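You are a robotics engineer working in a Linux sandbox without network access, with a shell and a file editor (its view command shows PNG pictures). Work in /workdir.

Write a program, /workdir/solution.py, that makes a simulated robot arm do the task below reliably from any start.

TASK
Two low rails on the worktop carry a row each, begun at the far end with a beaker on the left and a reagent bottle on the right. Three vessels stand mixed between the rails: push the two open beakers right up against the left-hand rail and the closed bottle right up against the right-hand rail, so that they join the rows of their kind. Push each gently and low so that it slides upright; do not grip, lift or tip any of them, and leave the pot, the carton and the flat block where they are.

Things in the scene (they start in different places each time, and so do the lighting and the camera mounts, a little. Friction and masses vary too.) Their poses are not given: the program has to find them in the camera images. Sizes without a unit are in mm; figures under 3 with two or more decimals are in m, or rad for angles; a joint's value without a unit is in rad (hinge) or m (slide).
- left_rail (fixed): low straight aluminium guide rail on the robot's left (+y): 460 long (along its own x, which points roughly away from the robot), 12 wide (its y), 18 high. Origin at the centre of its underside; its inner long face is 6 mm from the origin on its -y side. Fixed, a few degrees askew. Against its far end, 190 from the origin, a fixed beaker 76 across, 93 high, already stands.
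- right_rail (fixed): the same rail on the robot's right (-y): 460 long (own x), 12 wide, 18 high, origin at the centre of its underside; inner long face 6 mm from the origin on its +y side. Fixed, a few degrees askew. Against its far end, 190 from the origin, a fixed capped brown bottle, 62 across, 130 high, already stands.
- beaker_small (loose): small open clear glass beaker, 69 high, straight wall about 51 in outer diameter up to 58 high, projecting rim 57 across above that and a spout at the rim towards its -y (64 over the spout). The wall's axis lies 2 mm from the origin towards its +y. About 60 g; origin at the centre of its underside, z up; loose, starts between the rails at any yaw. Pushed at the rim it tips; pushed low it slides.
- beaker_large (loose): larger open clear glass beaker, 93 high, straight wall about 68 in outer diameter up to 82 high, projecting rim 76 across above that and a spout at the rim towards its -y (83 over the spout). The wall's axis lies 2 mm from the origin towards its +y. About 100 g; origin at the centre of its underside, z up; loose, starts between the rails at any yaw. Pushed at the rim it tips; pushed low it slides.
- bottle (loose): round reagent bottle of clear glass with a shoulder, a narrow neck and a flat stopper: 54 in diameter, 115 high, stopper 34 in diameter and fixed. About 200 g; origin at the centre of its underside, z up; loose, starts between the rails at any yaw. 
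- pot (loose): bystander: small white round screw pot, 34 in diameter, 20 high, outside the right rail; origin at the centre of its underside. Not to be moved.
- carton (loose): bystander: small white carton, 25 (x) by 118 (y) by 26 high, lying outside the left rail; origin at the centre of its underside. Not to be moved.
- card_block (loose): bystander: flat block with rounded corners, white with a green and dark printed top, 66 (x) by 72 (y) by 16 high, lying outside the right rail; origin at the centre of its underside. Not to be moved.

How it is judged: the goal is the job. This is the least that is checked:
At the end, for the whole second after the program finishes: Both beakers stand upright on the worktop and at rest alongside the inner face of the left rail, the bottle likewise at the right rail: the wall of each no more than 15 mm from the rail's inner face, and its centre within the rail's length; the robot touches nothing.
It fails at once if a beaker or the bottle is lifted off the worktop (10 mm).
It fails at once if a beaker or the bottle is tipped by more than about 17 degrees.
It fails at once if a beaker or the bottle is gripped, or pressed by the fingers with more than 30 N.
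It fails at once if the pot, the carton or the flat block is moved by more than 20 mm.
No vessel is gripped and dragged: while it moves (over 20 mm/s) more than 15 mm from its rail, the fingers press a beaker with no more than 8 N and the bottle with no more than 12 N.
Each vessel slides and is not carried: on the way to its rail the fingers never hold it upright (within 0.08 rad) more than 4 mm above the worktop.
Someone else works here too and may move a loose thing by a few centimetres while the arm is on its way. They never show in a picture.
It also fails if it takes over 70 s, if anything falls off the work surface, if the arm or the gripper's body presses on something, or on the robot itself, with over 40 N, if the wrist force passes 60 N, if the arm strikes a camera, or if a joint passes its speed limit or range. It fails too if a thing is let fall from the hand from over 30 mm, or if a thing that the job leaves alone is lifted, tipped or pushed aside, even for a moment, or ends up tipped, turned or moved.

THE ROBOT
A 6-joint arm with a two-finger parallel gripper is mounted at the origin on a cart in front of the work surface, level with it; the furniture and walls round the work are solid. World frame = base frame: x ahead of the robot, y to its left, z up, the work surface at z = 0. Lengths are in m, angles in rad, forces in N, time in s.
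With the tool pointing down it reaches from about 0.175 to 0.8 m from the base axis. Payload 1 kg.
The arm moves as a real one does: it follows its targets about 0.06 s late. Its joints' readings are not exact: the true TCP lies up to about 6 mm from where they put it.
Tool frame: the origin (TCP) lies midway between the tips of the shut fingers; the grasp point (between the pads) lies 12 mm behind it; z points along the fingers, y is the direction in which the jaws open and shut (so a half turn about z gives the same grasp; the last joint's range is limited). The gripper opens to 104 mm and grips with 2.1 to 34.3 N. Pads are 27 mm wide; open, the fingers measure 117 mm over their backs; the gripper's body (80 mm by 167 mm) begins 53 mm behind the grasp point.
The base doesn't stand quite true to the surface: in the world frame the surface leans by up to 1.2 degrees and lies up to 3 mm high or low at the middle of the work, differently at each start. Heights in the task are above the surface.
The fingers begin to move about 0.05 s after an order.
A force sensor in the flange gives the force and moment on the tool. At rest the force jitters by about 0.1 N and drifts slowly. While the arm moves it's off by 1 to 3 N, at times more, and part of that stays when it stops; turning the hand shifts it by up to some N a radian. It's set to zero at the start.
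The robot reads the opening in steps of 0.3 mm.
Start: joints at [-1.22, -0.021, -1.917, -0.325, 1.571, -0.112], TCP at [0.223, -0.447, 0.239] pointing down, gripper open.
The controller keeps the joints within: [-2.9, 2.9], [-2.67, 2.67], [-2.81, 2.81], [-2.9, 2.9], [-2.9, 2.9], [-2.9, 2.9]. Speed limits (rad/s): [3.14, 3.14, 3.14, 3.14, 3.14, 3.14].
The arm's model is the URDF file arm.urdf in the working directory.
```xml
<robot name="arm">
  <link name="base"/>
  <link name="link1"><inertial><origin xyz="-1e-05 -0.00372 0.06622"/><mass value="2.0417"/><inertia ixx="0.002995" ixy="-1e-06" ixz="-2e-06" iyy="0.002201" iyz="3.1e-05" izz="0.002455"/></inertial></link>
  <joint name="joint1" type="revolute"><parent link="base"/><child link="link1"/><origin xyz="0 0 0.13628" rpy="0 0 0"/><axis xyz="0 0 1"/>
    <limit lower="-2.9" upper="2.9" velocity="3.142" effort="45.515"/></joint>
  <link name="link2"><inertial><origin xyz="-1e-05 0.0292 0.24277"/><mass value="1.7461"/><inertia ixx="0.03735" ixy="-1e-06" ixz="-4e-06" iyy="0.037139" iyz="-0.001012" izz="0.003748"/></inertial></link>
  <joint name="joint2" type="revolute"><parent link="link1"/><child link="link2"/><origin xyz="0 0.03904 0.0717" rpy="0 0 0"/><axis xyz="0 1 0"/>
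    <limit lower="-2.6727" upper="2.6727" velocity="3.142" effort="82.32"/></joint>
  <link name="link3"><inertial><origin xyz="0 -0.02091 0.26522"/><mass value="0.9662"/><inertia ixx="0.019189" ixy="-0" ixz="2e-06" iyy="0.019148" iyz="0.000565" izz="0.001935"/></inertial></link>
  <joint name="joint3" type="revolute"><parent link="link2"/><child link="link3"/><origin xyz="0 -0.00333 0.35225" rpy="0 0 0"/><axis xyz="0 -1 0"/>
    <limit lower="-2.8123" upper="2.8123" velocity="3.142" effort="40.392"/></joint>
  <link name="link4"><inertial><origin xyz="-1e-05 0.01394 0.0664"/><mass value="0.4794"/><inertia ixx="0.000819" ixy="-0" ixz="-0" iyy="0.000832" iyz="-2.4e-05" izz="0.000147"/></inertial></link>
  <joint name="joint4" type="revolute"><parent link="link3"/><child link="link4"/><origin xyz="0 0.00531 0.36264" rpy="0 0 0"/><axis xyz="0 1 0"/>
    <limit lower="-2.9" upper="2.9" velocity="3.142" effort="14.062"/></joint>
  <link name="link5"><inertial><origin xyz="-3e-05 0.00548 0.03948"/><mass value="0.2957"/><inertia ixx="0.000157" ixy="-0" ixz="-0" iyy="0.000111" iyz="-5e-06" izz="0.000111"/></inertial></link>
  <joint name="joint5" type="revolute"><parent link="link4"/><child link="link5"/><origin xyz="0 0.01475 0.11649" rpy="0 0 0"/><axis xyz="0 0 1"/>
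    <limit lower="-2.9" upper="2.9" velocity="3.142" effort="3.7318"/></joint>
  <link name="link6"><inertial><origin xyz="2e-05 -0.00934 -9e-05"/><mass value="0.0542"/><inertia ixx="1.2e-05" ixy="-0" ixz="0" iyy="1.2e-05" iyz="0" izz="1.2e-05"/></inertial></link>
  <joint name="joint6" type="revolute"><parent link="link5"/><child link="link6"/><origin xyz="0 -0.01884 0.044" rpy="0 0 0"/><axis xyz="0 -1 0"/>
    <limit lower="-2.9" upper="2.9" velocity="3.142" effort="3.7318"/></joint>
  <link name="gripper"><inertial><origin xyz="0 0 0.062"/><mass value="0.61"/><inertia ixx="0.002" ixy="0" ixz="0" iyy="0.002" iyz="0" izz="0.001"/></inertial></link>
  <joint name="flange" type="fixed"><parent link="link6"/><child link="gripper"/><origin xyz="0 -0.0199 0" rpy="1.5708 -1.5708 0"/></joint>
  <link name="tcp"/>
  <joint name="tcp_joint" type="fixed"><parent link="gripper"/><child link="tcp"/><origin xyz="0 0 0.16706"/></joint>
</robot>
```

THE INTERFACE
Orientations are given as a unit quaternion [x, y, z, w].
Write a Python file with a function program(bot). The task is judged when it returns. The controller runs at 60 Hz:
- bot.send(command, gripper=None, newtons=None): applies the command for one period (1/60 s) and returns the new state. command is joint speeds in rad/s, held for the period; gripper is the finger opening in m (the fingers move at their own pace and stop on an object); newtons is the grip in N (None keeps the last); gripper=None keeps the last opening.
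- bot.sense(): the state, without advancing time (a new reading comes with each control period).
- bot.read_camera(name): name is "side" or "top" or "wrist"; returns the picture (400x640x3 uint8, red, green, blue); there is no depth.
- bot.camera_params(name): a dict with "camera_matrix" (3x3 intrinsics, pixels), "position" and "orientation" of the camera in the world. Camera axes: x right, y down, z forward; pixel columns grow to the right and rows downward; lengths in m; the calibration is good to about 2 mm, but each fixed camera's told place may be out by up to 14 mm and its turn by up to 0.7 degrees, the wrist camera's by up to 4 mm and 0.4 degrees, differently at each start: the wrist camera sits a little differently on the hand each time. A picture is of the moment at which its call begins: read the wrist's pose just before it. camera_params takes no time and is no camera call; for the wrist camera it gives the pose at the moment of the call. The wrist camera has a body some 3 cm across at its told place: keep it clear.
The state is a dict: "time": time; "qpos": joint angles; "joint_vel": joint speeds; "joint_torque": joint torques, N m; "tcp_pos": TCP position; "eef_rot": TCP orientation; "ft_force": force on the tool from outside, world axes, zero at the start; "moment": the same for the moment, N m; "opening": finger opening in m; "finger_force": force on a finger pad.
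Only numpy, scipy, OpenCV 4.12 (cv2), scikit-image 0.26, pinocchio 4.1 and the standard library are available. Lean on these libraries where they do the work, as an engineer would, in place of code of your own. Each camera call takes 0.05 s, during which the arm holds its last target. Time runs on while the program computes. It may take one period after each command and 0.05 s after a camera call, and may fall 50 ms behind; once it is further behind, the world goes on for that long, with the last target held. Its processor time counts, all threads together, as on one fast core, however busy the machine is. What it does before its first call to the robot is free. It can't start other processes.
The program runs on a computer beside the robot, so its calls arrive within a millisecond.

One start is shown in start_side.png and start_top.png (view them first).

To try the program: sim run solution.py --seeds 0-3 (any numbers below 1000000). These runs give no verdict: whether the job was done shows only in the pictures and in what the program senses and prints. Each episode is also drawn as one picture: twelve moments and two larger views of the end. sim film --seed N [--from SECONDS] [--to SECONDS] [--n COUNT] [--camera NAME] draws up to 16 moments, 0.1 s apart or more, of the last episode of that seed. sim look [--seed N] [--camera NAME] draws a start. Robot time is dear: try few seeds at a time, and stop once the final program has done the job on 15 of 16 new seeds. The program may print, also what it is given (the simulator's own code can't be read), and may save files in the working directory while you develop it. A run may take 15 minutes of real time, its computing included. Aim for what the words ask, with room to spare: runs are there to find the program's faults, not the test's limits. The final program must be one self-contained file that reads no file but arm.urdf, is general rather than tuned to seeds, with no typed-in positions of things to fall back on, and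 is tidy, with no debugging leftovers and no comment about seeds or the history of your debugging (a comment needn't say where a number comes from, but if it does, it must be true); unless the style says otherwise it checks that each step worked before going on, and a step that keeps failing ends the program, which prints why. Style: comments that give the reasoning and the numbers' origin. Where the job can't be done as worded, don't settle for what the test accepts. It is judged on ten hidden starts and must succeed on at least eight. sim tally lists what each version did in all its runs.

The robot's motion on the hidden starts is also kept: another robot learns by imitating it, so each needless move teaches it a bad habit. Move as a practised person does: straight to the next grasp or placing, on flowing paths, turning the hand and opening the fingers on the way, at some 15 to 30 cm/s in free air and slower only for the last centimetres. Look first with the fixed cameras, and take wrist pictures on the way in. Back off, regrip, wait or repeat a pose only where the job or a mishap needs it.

View /workdir/start_side.png

View /workdir/start_top.png

```bash
cd /workdir; ls -la; cat arm.urdf | head -50; sim --help; nproc; python -V
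```

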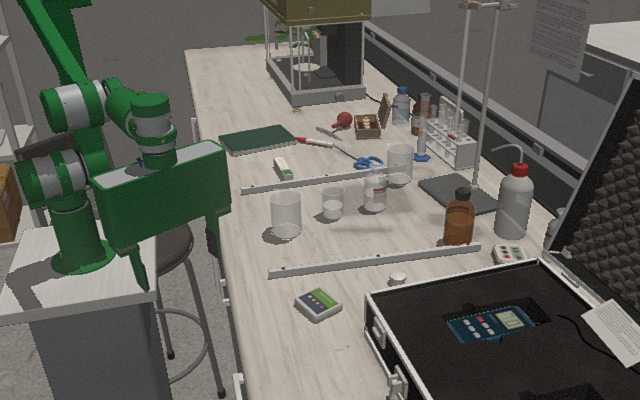

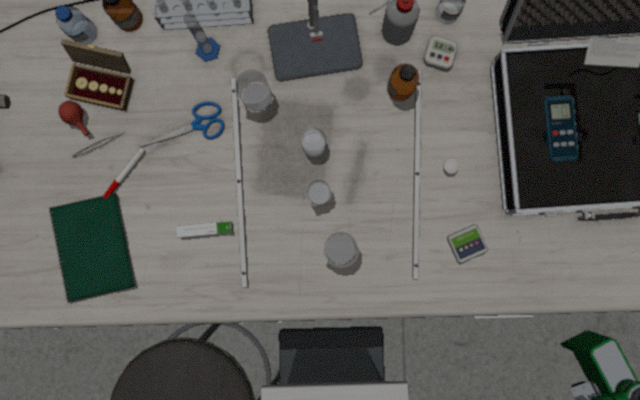

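```text
total 896
drwxr-xr-x  3 agent agent   4096 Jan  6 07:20 .
drwxr-xr-x 23 root  root    4096 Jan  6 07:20 ..
-rw-r--r--  1 agent agent   3043 Jan  1  1970 arm.urdf
drwxr-xr-x  2 agent agent   4096 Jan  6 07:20 pics
-rw-r--r--  1 agent agent 472629 Jan  1  1970 start_side.png
-rw-r--r--  1 agent agent 423330 Jan  1  1970 start_top.png
<robot name="arm">
  <link name="base"/>
  <link name="link1"><inertial><origin xyz="-1e-05 -0.00372 0.06622"/><mass value="2.0417"/><inertia ixx="0.002995" ixy="-1e-06" ixz="-2e-06" iyy="0.002201" iyz="3.1e-05" izz="0.002455"/></inertial></link>
  <joint name="joint1" type="revolute"><parent link="base"/><child link="link1"/><origin xyz="0 0 0.13628" rpy="0 0 0"/><axis xyz="0 0 1"/>
    <limit lower="-2.9" upper="2.9" velocity="3.142" effort="45.515"/></joint>
  <link name="link2"><inertial><origin xyz="-1e-05 0.0292 0.24277"/><mass value="1.7461"/><inertia ixx="0.03735" ixy="-1e-06" ixz="-4e-06" iyy="0.037139" iyz="-0.001012" izz="0.003748"/></inertial></link>
  <joint name="joint2" type="revolute"><parent link="link1"/><child link="link2"/><origin xyz="0 0.03904 0.0717" rpy="0 0 0"/><axis xyz="0 1 0"/>
    <limit lower="-2.6727" upper="2.6727" velocity="3.142" effort="82.32"/></joint>
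  <link name="link3"><inertial><origin xyz="0 -0.02091 0.26522"/><mass value="0.9662"/><inertia ixx="0.019189" ixy="-0" ixz="2e-06" iyy="0.019148" iyz="0.000565" izz="0.001935"/></inertial></link>
  <joint name="joint3" type="revolute"><parent link="link2"/><child link="link3"/><origin xyz="0 -0.00333 0.35225" rpy="0 0 0"/><axis xyz="0 -1 0"/>
    <limit lower="-2.8123" upper="2.8123" velocity="3.142" effort="40.392"/></joint>
  <link name="link4"><inertial><origin xyz="-1e-05 0.01394 0.0664"/><mass value="0.4794"/><inertia ixx="0.000819" ixy="-0" ixz="-0" iyy="0.000832" iyz="-2.4e-05" izz="0.000147"/></inertial></link>
  <joint name="joint4" type="revolute"><parent link="link3"/><child link="link4"/><origin xyz="0 0.00531 0.36264" rpy="0 0 0"/><axis xyz="0 1 0"/>
    <limit lower="-2.9" upper="2.9" velocity="3.142" effort="14.062"/></joint>
  <link name="link5"><inertial><origin xyz="-3e-05 0.00548 0.03948"/><mass value="0.2957"/><inertia ixx="0.000157" ixy="-0" ixz="-0" iyy="0.000111" iyz="-5e-06" izz="0.000111"/></inertial></link>
  <joint name="joint5" type="revolute"><parent link="link4"/><child link="link5"/><origin xyz="0 0.01475 0.11649" rpy="0 0 0"/><axis xyz="0 0 1"/>
    <limit lower="-2.9" upper="2.9" velocity="3.142" effort="3.7318"/></joint>
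  <link name="link6"><inertial><origin xyz="2e-05 -0.00934 -9e-05"/><mass value="0.0542"/><inertia ixx="1.2e-05" ixy="-0" ixz="0" iyy="1.2e-05" iyz="0" izz="1.2e-05"/></inertial></link>
  <joint name="joint6" type="revolute"><parent link="link5"/><child link="link6"/><origin xyz="0 -0.01884 0.044" rpy="0 0 0"/><axis xyz="0 -1 0"/>
    <limit lower="-2.9" upper="2.9" velocity="3.142" effort="3.7318"/></joint>
  <link name="gripper"><inertial><origin xyz="0 0 0.062"/><mass value="0.61"/><inertia ixx="0.002" ixy="0" ixz="0" iyy="0.002" iyz="0" izz="0.001"/></inertial></link>
  <joint name="flange" type="fixed"><parent link="link6"/><child link="gripper"/><origin xyz="0 -0.0199 0" rpy="1.5708 -1.5708 0"/></joint>
  <link name="tcp"/>
  <joint name="tcp_joint" type="fixed"><parent link="gripper"/><child link="tcp"/><origin xyz="0 0 0.16706"/></joint>
</robot>usage: sim [-h] {run,look,film,tally} ...

positional arguments:
  {run,look,film,tally}

options:
  -h, --help            show this help message and exit
4
Python 3.13.15
```

```bash
cd /workdir; for c in run look film tally; do sim $c --help; done; ls pics; sim tally; python -c "import matplotlib; print('mpl')"; pip list 2>/dev/null
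```

```text
usage: sim run [-h] [--seeds SEEDS] [--film] program

positional arguments:
  program

options:
  -h, --help     show this help message and exit
  --seeds SEEDS
  --film
usage: sim look [-h] [--seed SEED] [--camera CAMERA]

options:
  -h, --help       show this help message and exit
  --seed SEED
  --camera CAMERA
usage: sim film [-h] [--seed SEED] [--from START] [--to STOP] [--n N]
                [--camera CAMERA]

options:
  -h, --help       show this help message and exit
  --seed SEED
  --from START
  --to STOP
  --n N
  --camera CAMERA
usage: sim tally [-h] [program]

positional arguments:
  program

options:
  -h, --help  show this help message and exit
no runs yet
Traceback (most recent call last):
  File "<string>", line 1, in <module>
    import matplotlib; print('mpl')
    ^^^^^^^^^^^^^^^^^
ModuleNotFoundError: No module named 'matplotlib'
```

```bash
cd /workdir; mkdir -p data; cat > cap0.py <<'E'
import numpy as np, cv2, pickle, time, os
def program(bot):
    d={}
    for n in ("top","side","wrist"):
        p=bot.camera_params(n)
        d[n]=dict(p=p,im=[bot.read_camera(n) for _ in range(3)])
        print(n,p)
    d['s']=bot.sense(); print(d['s'])
    k=len(os.listdir('data'))
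    pickle.dump(d,open('data/c0_%d_%d.pkl'%(k,int(d['top']['im'][0].sum())%100000),'wb'))
E
sim run cap0.py --seeds 0-3; ls data pics
```

```text
seed 0: ran (1.75 s)
  peaks (forces smoothed over 0.04 s; joint_speed as a share of its limit): {'wrist_N': 0.01, 'joint_speed': 0.0}
  printed:
    top {'camera_matrix': array([[613.83252692,   0.        , 333.61072491],
           [  0.        , 613.83252692, 200.60998898],
           [  0.        ,   0.        ,   1.        ]]), 'position': array([0.48763482, 0.00529602, 1.3545858 ]), 'orientation': array([-0.70560435,  0.70794591, -0.01775564,  0.02489649])}
    side {'camera_matrix': array([[571.50033871,   0.        , 321.58032587],
           [  0.        , 571.50033871, 199.47887478],
           [  0.        ,   0.        ,   1.        ]]), 'position': array([ 0.22980497, -1.11600197,  0.65827297]), 'orientation': array([ 0.84830904, -0.13245382,  0.06131504, -0.50898746])}
    wrist {'camera_matrix': array([[390.25145126,   0.        , 323.77740746],
           [  0.        , 390.25145126, 195.96958263],
           [  0.        ,   0.        ,   1.        ]]), 'position': array([ 0.28203364, -0.50435174,  0.38493155]), 'orientation': array([-0.22741767,  0.96230214,  0.14543504, -0.03323325])}
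    {'time': 0.45, 'qpos': array([-1.21770718, -0.01917126, -1.91650198, -0.32011586,  1.57194933,
           -0.11184584]), 'joint_vel': array([-0.00062456, -0.0005452 , -0.00065918, -0.00203311, -0.00144368,
           -0.00017716]), 'joint_torque': array([-5.07694399e-02, -8.39622238e+00,  1.01551975e+01, -1.85927301e+00,
           -5.80960222e-03,  1.99952910e-03]), 'tcp_pos': array([ 0.2240303 , -0.44593185,  0.23701824]), 'eef_rot': array([ 0.85098354, -0.52518223, -0.00217023, -0.00243348]), 'ft_force': array([ 0.12542044, -0.09699993,  0.12486096]), 'moment': array([-0.00190839, -0.00032068, -0.00318753]), 'finger_force': 0.0, 'opening': 0.10370000000000001}
seed 1: ran (1.75 s)
  peaks (forces smoothed over 0.04 s; joint_speed as a share of its limit): {'wrist_N': 0.02, 'joint_speed': 0.0}
  printed:
    top {'camera_matrix': array([[613.83252692,   0.        , 333.61072491],
           [  0.        , 613.83252692, 200.60998898],
           [  0.        ,   0.        ,   1.        ]]), 'position': array([0.49925925, 0.01417267, 1.34187365]), 'orientation': array([-0.70032928,  0.71374714, -0.00795071,  0.00638021])}
    side {'camera_matrix': array([[571.50033871,   0.        , 321.58032587],
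           [  0.        , 571.50033871, 199.47887478],
           [  0.        ,   0.        ,   1.        ]]), 'position': array([ 0.25890314, -1.10368341,  0.69810113]), 'orientation': array([ 0.8624376 , -0.12790566,  0.05596322, -0.48652816])}
    wrist {'camera_matrix': array([[390.25145126,   0.        , 323.77740746],
           [  0.        , 390.25145126, 195.96958263],
           [  0.        ,   0.        ,   1.        ]]), 'position': array([ 0.27972046, -0.50560386,  0.38483394]), 'orientation': array([-0.22516525,  0.96280581,  0.1453501 , -0.03433553])}
    {'time': 0.45, 'qpos': array([-1.22197237, -0.01917921, -1.91650547, -0.32008428,  1.56908489,
           -0.11185159]), 'joint_vel': array([ 0.00030597, -0.00017858, -0.00148551, -0.00102819,  0.00022087,
           -0.00018612]), 'joint_torque': array([ 1.86237943e-01, -8.45324353e+00,  1.01329173e+01, -1.84270352e+00,
            2.01326382e-02,  7.90125567e-03]), 'tcp_pos': array([ 0.22156959, -0.44707739,  0.23701556]), 'eef_rot': array([ 0.84986535, -0.52698935, -0.0030616 , -0.00132115]), 'ft_force': array([-0.03875837,  0.02309479,  0.23415702]), 'moment': array([-0.00307156, -0.00159615,  0.00487985]), 'finger_force': 0.0, 'opening': 0.10370000000000001}
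seed 2: ran (1.75 s)
  peaks (forces smoothed over 0.04 s; joint_speed as a share of its limit): {'wrist_N': 0.01, 'joint_speed': 0.0}
  printed:
    top {'camera_matrix': array([[613.83252692,   0.        , 333.61072491],
           [  0.        , 613.83252692, 200.60998898],
           [  0.        ,   0.        ,   1.        ]]), 'position': array([ 0.46548399, -0.01777144,  1.37770531]), 'orientation': array([-0.69554269,  0.71767124, -0.01616897,  0.03011508])}
    side {'camera_matrix': array([[571.50033871,   0.        , 321.58032587],
           [  0.        , 571.50033871, 199.47887478],
           [  0.        ,   0.        ,   1.        ]]), 'position': array([ 0.2522827 , -1.11400343,  0.67146466]), 'orientation': array([ 0.84665616, -0.12214291,  0.06644803, -0.51365272])}
    wrist {'camera_matrix': array([[390.25145126,   0.        , 323.77740746],
           [  0.        , 390.25145126, 195.96958263],
           [  0.        ,   0.        ,   1.        ]]), 'position': array([ 0.28206503, -0.50433584,  0.38495385]), 'orientation': array([-0.22742651,  0.96230172,  0.14549193, -0.03293439])}
    {'time': 0.45, 'qpos': array([-1.21767652, -0.01917326, -1.91650703, -0.3200776 ,  1.57255583,
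           -0.11174194]), 'joint_vel': array([ 0.00098257,  0.00100388,  0.00134904, -0.00074066,  0.00078609,
            0.00050663]), 'joint_torque': array([-1.17381607e-01, -8.38866886e+00,  1.01496309e+01, -1.85913318e+00,
           -3.14763862e-02, -7.24683495e-04]), 'tcp_pos': array([ 0.22415777, -0.4458728 ,  0.23701078]), 'eef_rot': array([ 0.85096355, -0.52521409, -0.0019996 , -0.00268476]), 'ft_force': array([ 0.06206263,  0.06266552, -0.1088838 ]), 'moment': array([ 0.0022812 ,  0.00318068, -0.00205904]), 'finger_force': 0.0, 'opening': 0.10370000000000001}
seed 3: ran (1.75 s)
  peaks (forces smoothed over 0.04 s; joint_speed as a share of its limit): {'wrist_N': 0.01, 'joint_speed': 0.0}
  printed:
    top {'camera_matrix': array([[613.83252692,   0.        , 333.61072491],
           [  0.        , 613.83252692, 200.60998898],
           [  0.        ,   0.        ,   1.        ]]), 'position': array([ 0.45745299, -0.00646297,  1.36794437]), 'orientation': array([-0.70237357,  0.71107968, -0.02125623,  0.02419169])}
    side {'camera_matrix': array([[571.50033871,   0.        , 321.58032587],
           [  0.        , 571.50033871, 199.47887478],
           [  0.        ,   0.        ,   1.        ]]), 'position': array([ 0.21554592, -1.1073608 ,  0.67132308]), 'orientation': array([ 0.85636772, -0.10704818,  0.0894865 , -0.49715911])}
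    wrist {'camera_matrix': array([[390.25145126,   0.        , 323.77740746],
           [  0.        , 390.25145126, 195.96958263],
           [  0.        ,   0.        ,   1.        ]]), 'position': array([ 0.28179966, -0.50346268,  0.38363364]), 'orientation': array([-0.22749334,  0.96212167,  0.14654202, -0.03307738])}
    {'time': 0.45, 'qpos': array([-1.21761291, -0.02059885, -1.92026891, -0.32025977,  1.57255157,
           -0.11185942]), 'joint_vel': array([-0.0007931 , -0.00078753,  0.00029007,  0.00036192,  0.00116161,
            0.00141588]), 'joint_torque': array([-2.30509073e-01, -1.05706090e+01,  9.05974630e+00, -1.79469817e+00,
           -2.91745305e-02, -7.72988607e-03]), 'tcp_pos': array([ 0.22376309, -0.44471352,  0.23585629]), 'eef_rot': array([ 0.85100715, -0.5251357 , -0.00284857, -0.00334751]), 'ft_force': array([-0.1699465 ,  0.04943484, -0.10198715]), 'moment': array([-0.00343062,  0.00051529,  0.00030971]), 'finger_force': 0.0, 'opening': 0.10370000000000001}
4 run
data:
c0_0_51378.pkl
c0_1_54955.pkl
c0_2_31299.pkl
c0_3_98073.pkl

pics:
```

```bash
cd /workdir; cat > v0.py <<'E'
import pickle,glob,cv2,numpy as np
fs=sorted(glob.glob('data/c0_*'))
T=[];S=[];W=[]
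for f in fs:
    d=pickle.load(open(f,'rb'))
    t=np.mean(d['top']['im'],0).astype(np.uint8)[40:320,190:490]
    s=np.mean(d['side']['im'],0).astype(np.uint8)[110:330,210:530]
    T.append(cv2.resize(t,None,fx=3,fy=3,interpolation=cv2.INTER_CUBIC));S.append(cv2.resize(s,None,fx=3,fy=3,interpolation=cv2.INTER_CUBIC));W.append(d['wrist']['im'][0])
    print([np.std(d[n]['im'][0].astype(float)-d[n]['im'][1])/1.41 for n in('top','side','wrist')])
g=lambda L:np.vstack([np.hstack(L[:2]),np.hstack(L[2:])])[...,::-1]
cv2.imwrite('t.png',g(T));cv2.imwrite('s.png',g(S));cv2.imwrite('w.png',g(W))
E
python v0.py
```

View /workdir/t.png

View /workdir/s.png

View /workdir/w.png

```text
[np.float64(2.7309168097225327), np.float64(3.497087418551791), np.float64(3.229310516235911)]
[np.float64(2.6497557735186916), np.float64(3.3756440848447364), np.float64(3.250999388393695)]
[np.float64(2.7493080165876442), np.float64(3.2786512678922697), np.float64(3.0464971133766072)]
[np.float64(2.661532444222552), np.float64(3.217080667646011), np.float64(3.3166248442834774)]
```

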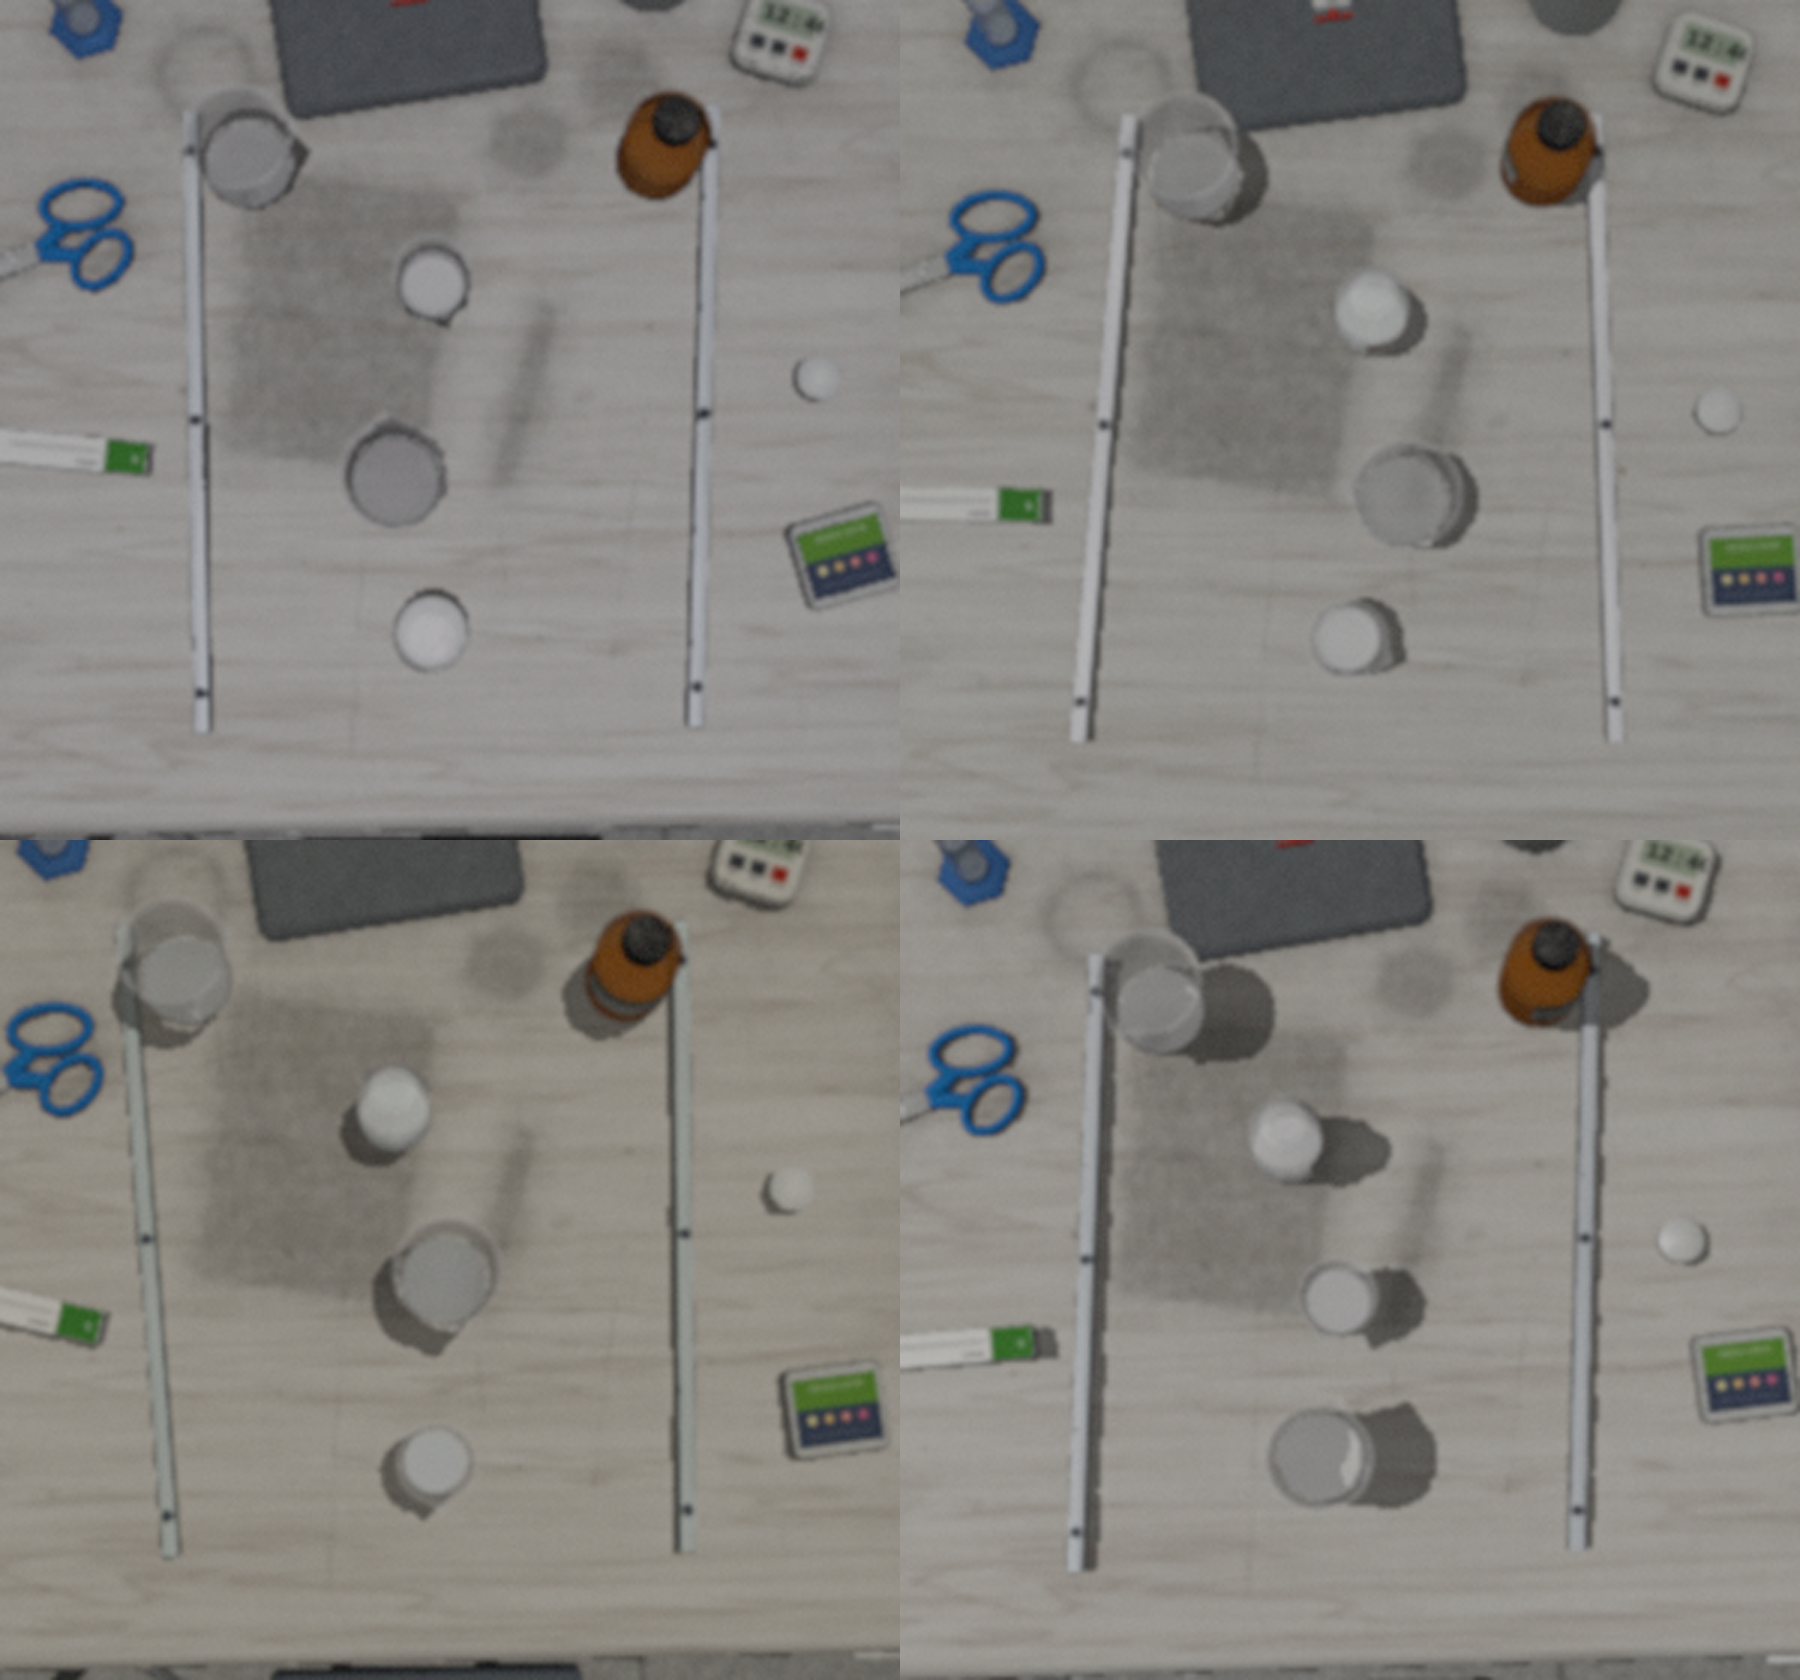

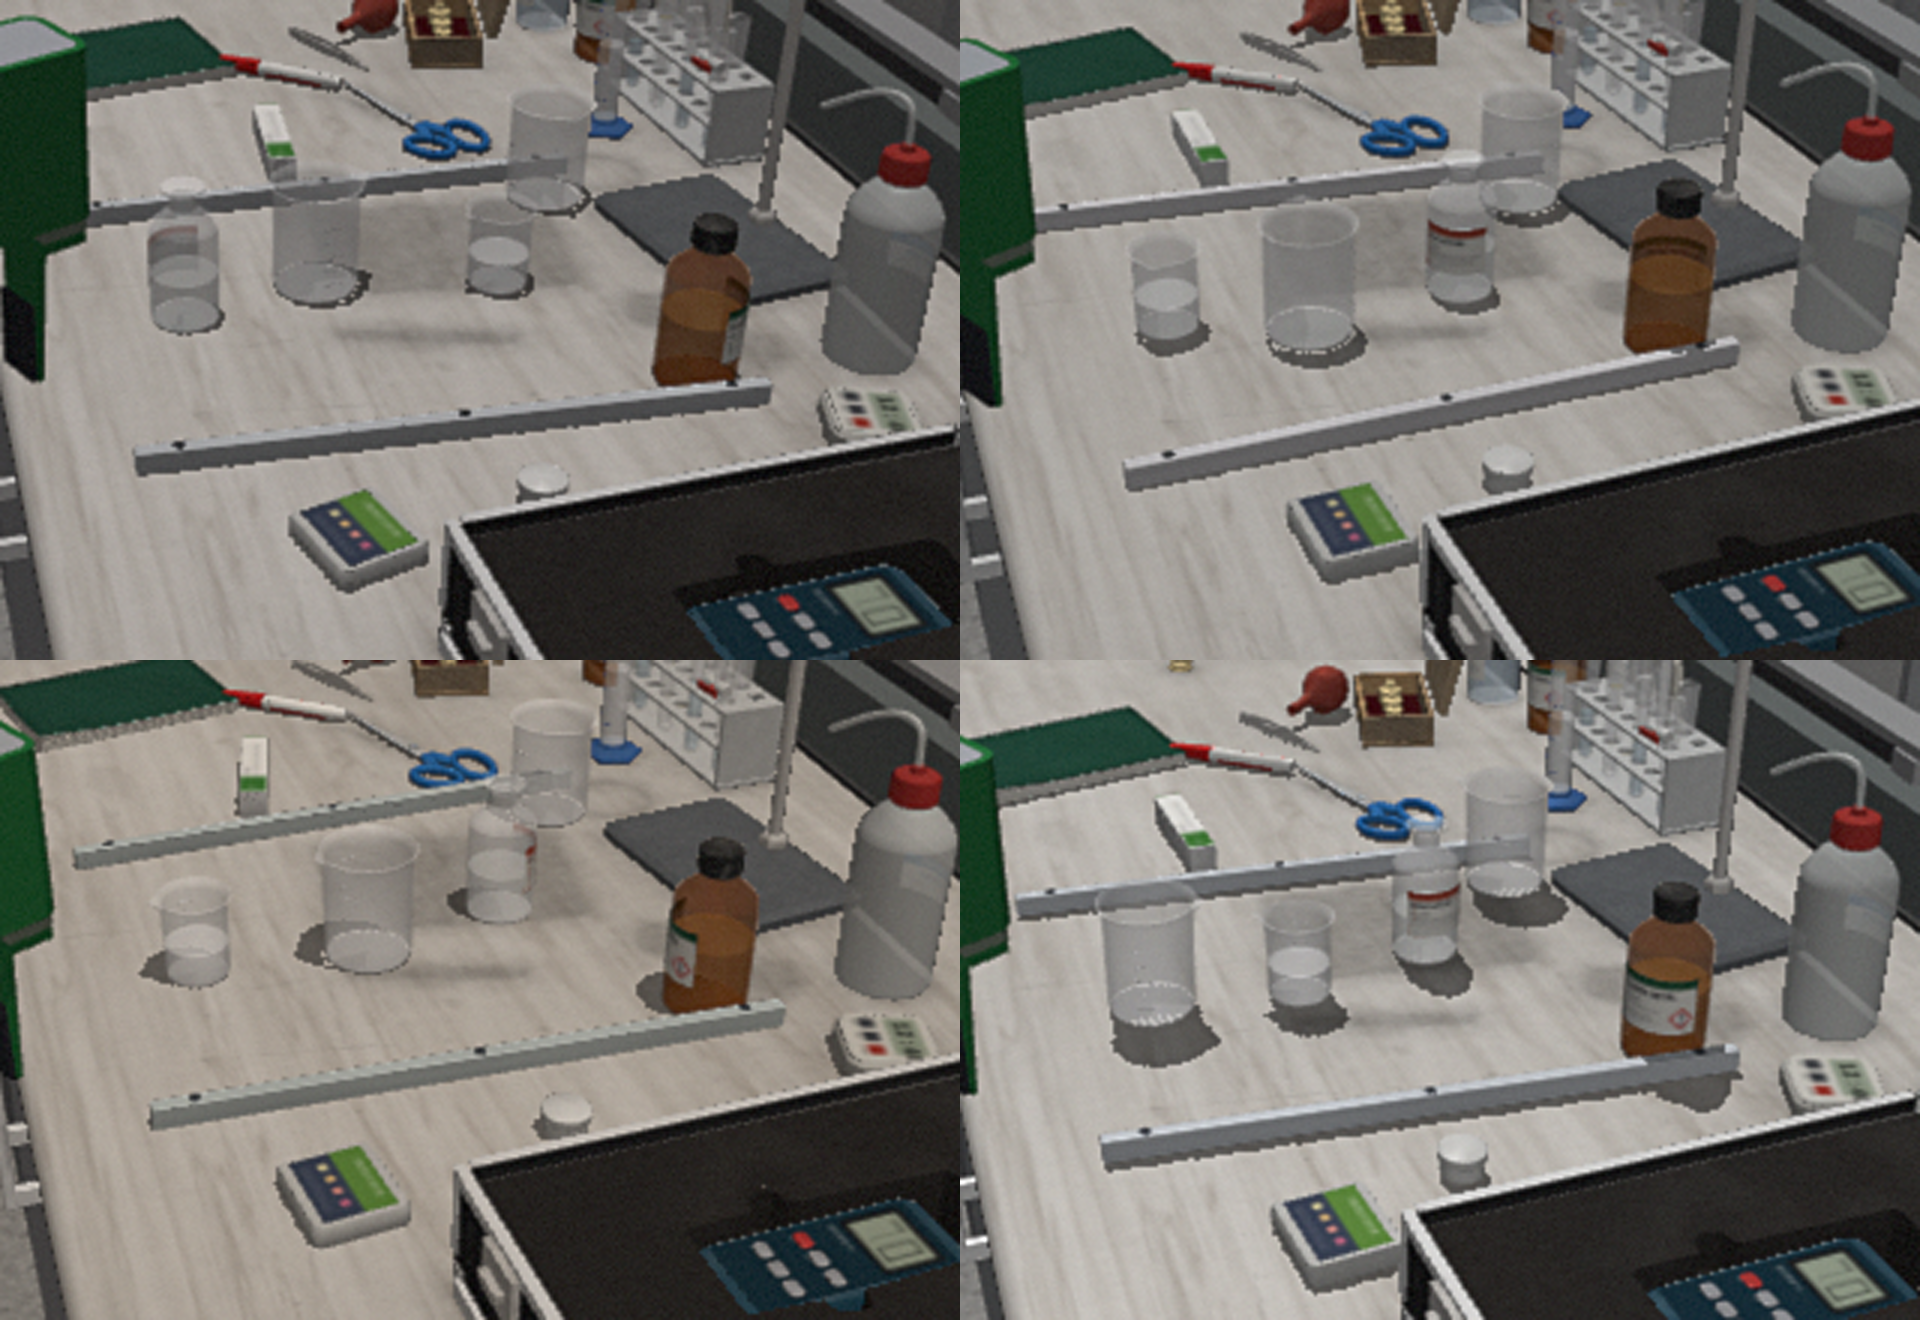

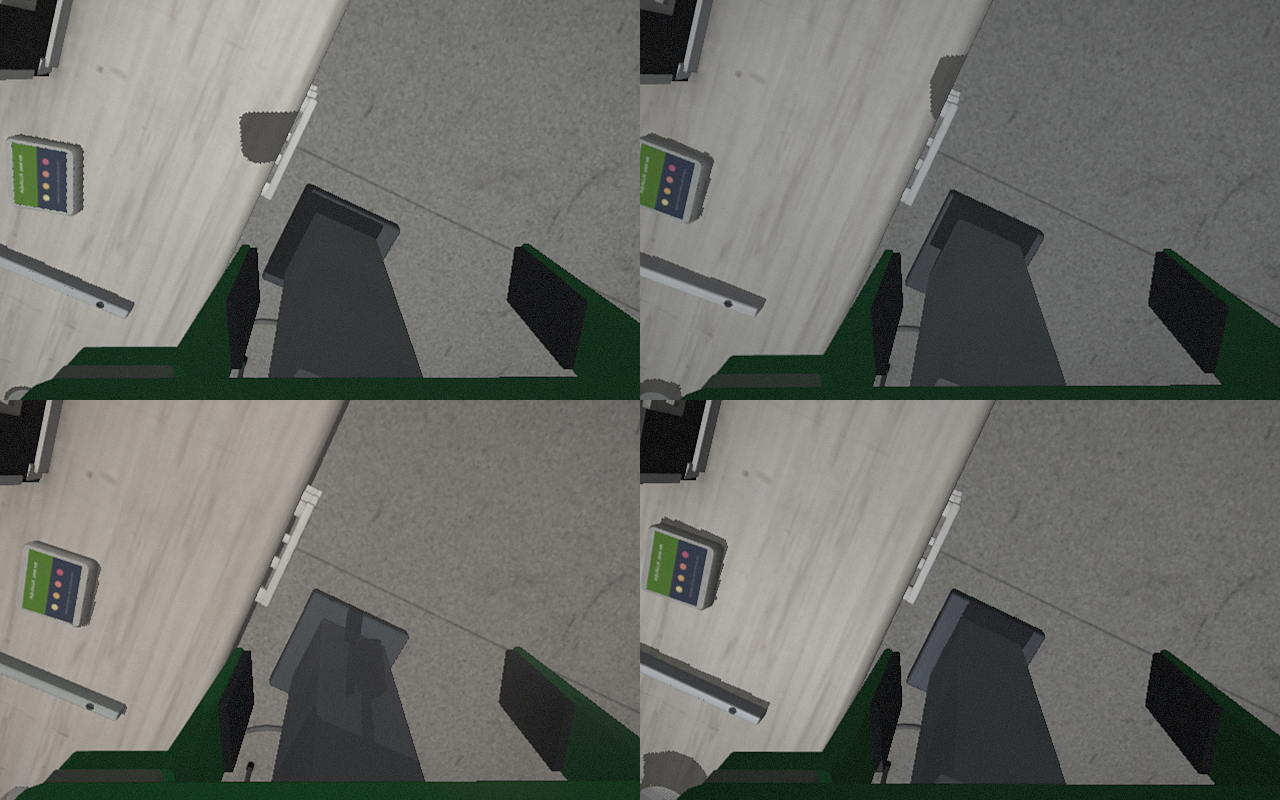

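```bash
cd /workdir; time sim look --seed 4 --camera top; sim look --seed 4; ls -la pics; sim tally
```

```text
picture: /workdir/pics/look_1.png
picture: /workdir/pics/look_2.png
total 884
drwxr-xr-x 2 agent agent   4096 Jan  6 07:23 .
drwxr-xr-x 4 agent agent   4096 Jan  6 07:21 ..
-rw-r--r-- 1 agent agent 416202 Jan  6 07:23 look_1.png
-rw-r--r-- 1 agent agent 476554 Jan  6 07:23 look_2.png
version 1, cap0.py: 4 runs, on seeds 0-3; peak wrist force 0 N, highest fall 0 mm, largest shift of a thing to be left alone 0 mm
The program as it stands hasn't run.

real	0m1.879s
user	0m0.020s
sys	0m0.004s
```

```bash
cd /workdir; mkdir -p looks; for s in $(seq 4 39); do for c in top side; do p=$(sim look --seed $s --camera $c | awk '{print $2}'); mv $p looks/${c}_$s.png; done; done; python - <<'E'
import cv2,numpy as np
L=[cv2.imread(f'looks/top_{s}.png') for s in range(4,40)]
print(L[0].shape)
L=[l[40:320,190:490] for l in L]
cv2.imwrite('t.png',np.vstack([np.hstack(L[i*6:i*6+6]) for i in range(6)]))
E
```

View /workdir/t.png

```text
(400, 640, 3)
```

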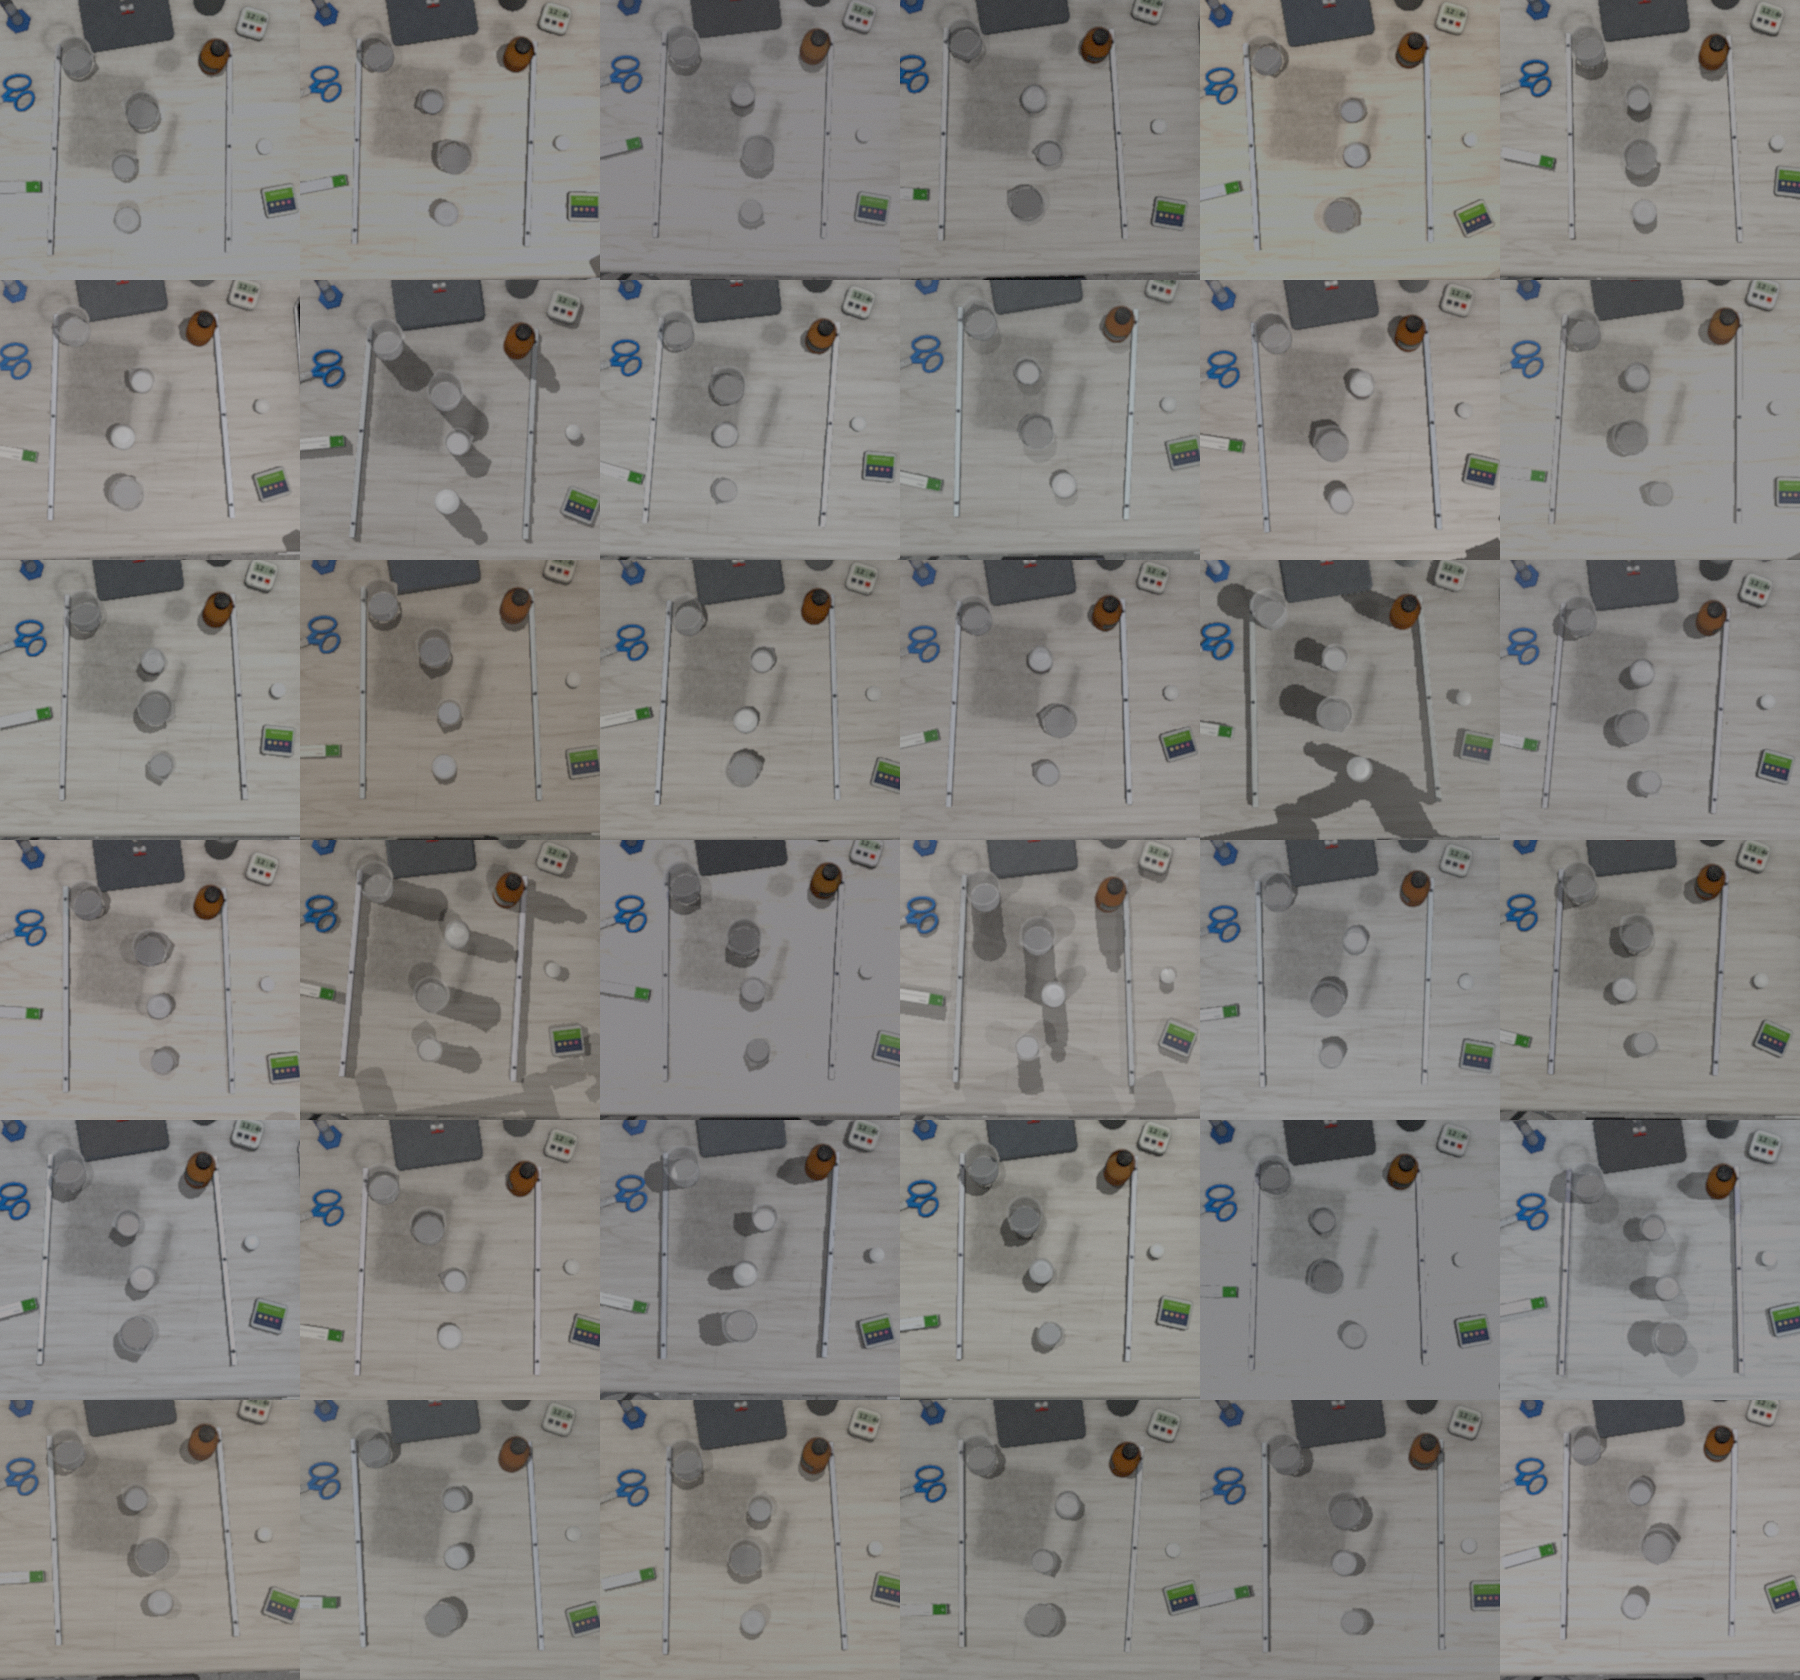

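```bash
cd /workdir; cat > cap1.py <<'E'
import numpy as np, cv2, pickle, os, pinocchio as pin
from scipy.spatial.transform import Rotation as Rot, Slerp
M=pin.buildModelFromUrdf('arm.urdf');D=M.createData();F=M.getFrameId('tcp')
def fk(q):
    pin.framesForwardKinematics(M,D,q);return D.oMf[F].translation.copy(),D.oMf[F].rotation.copy()
def ik(q,p,R):
    for _ in range(3):
        a,B=fk(q);e=np.r_[p-a,pin.log3(R@B.T)]
        q=q+np.linalg.solve(pin.computeFrameJacobian(M,D,q,F,pin.LOCAL_WORLD_ALIGNED),e)
    return q
def ori(h,t=np.pi/4):
    return (Rot.from_euler('z',h)*Rot.from_euler('y',-t)*Rot.from_euler('x',np.pi)).as_matrix()
def program(bot):
    log=[];pics=[]
    q=bot.sense()['qpos'].copy()
    def snap(tag,names=("wrist","top","side")):
        for n in names:
            s=bot.sense();p=bot.camera_params(n);pics.append(dict(tag=tag,n=n,s=s,p=p,im=bot.read_camera(n)))
    def move(p,R,T,stop=None,lin=False):
        nonlocal q
        p0,R0=fk(q);sl=Slerp([0,1],Rot.from_matrix([R0,R]));N=int(T*60);f0=bot.sense()['ft_force']
        for i in range(1,N+1):
            u=i/N
            if not lin:u=u**3*(10-15*u+6*u*u)
            qn=ik(q,p0+u*(np.array(p)-p0),sl(min(u,1)).as_matrix());s=bot.send((qn-q)*60,gripper=0.024);q=qn;log.append((s,q.copy()))
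            if stop and s['ft_force'][2]-f0[2]>stop: print('touch',s['tcp_pos'],fk(q)[0]);break
        for i in range(10):log.append((bot.send(np.zeros(6)),q.copy()))
    snap('start',("top","side"))
    for sg in (1,-1):
        R=ori(sg*np.pi/2)
        if sg==-1:
            move([.45,0,.2],ori(0,.3),1.0);snap('mid')
        move([.45,-sg*.12,.17],R,1.8 if sg==1 else 1.0);snap('h170')
        move([.45,-sg*.11,.10],R,.6);snap('h100')
        move([.45,-sg*.10,.03],R,.6);snap('h30')
        move([.45,-sg*.10,-.005],R,2.3,stop=4,lin=True);snap('touch')
        move([.45,-sg*.11,.17],R,.9)
    pickle.dump(dict(log=log,pics=pics),open('data/c1_%d.pkl'%len(os.listdir('data')),'wb'))
E
sim run cap1.py --seeds 11; sim run cap1.py --seeds 20;sim run cap1.py --seeds 32; ls data pics
```

```text
seed 11: ran (15.36 s, 0.06 s of it while the program computed)
  peaks (forces smoothed over 0.04 s; joint_speed as a share of its limit): {'wrist_N': 10.67, 'joint_speed': 1.04}
  printed:
    touch [ 0.45091704 -0.10162047  0.00851036] [ 0.45       -0.1         0.00717391]
    touch [0.45163886 0.09927837 0.01335933] [0.45       0.1        0.01148551]
seed 11 drawn, picture: /workdir/pics/film_5_11.png
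1 run
seed 20: ran (15.07 s, 0.05 s of it while the program computed)
  peaks (forces smoothed over 0.04 s; joint_speed as a share of its limit): {'wrist_N': 9.73, 'joint_speed': 1.04}; upsets: ['beaker_small was moved 26 mm at 2.8 s']
  printed:
    touch [ 0.45231231 -0.10280936  0.01242396] [ 0.45       -0.1         0.01021739]
    touch [0.4535025  0.09985187 0.01587275] [0.45       0.1        0.01275362]
seed 20 drawn, picture: /workdir/pics/film_6_20.png
1 run
seed 32: ran (14.98 s)
  peaks (forces smoothed over 0.04 s; joint_speed as a share of its limit): {'wrist_N': 9.91, 'joint_speed': 1.04}
  printed:
    touch [ 0.45253032 -0.10303439  0.01203351] [ 0.45      -0.1        0.0092029]
    touch [0.4538329  0.10011101 0.01821821] [0.45       0.1        0.01427536]
seed 32 drawn, picture: /workdir/pics/film_7_32.png
1 run
data:
c0_0_51378.pkl
c0_1_54955.pkl
c0_2_31299.pkl
c0_3_98073.pkl
c1_4.pkl
c1_5.pkl
c1_6.pkl

pics:
film_5_11.png
film_6_20.png
film_7_32.png
look_1.png
look_2.png
```

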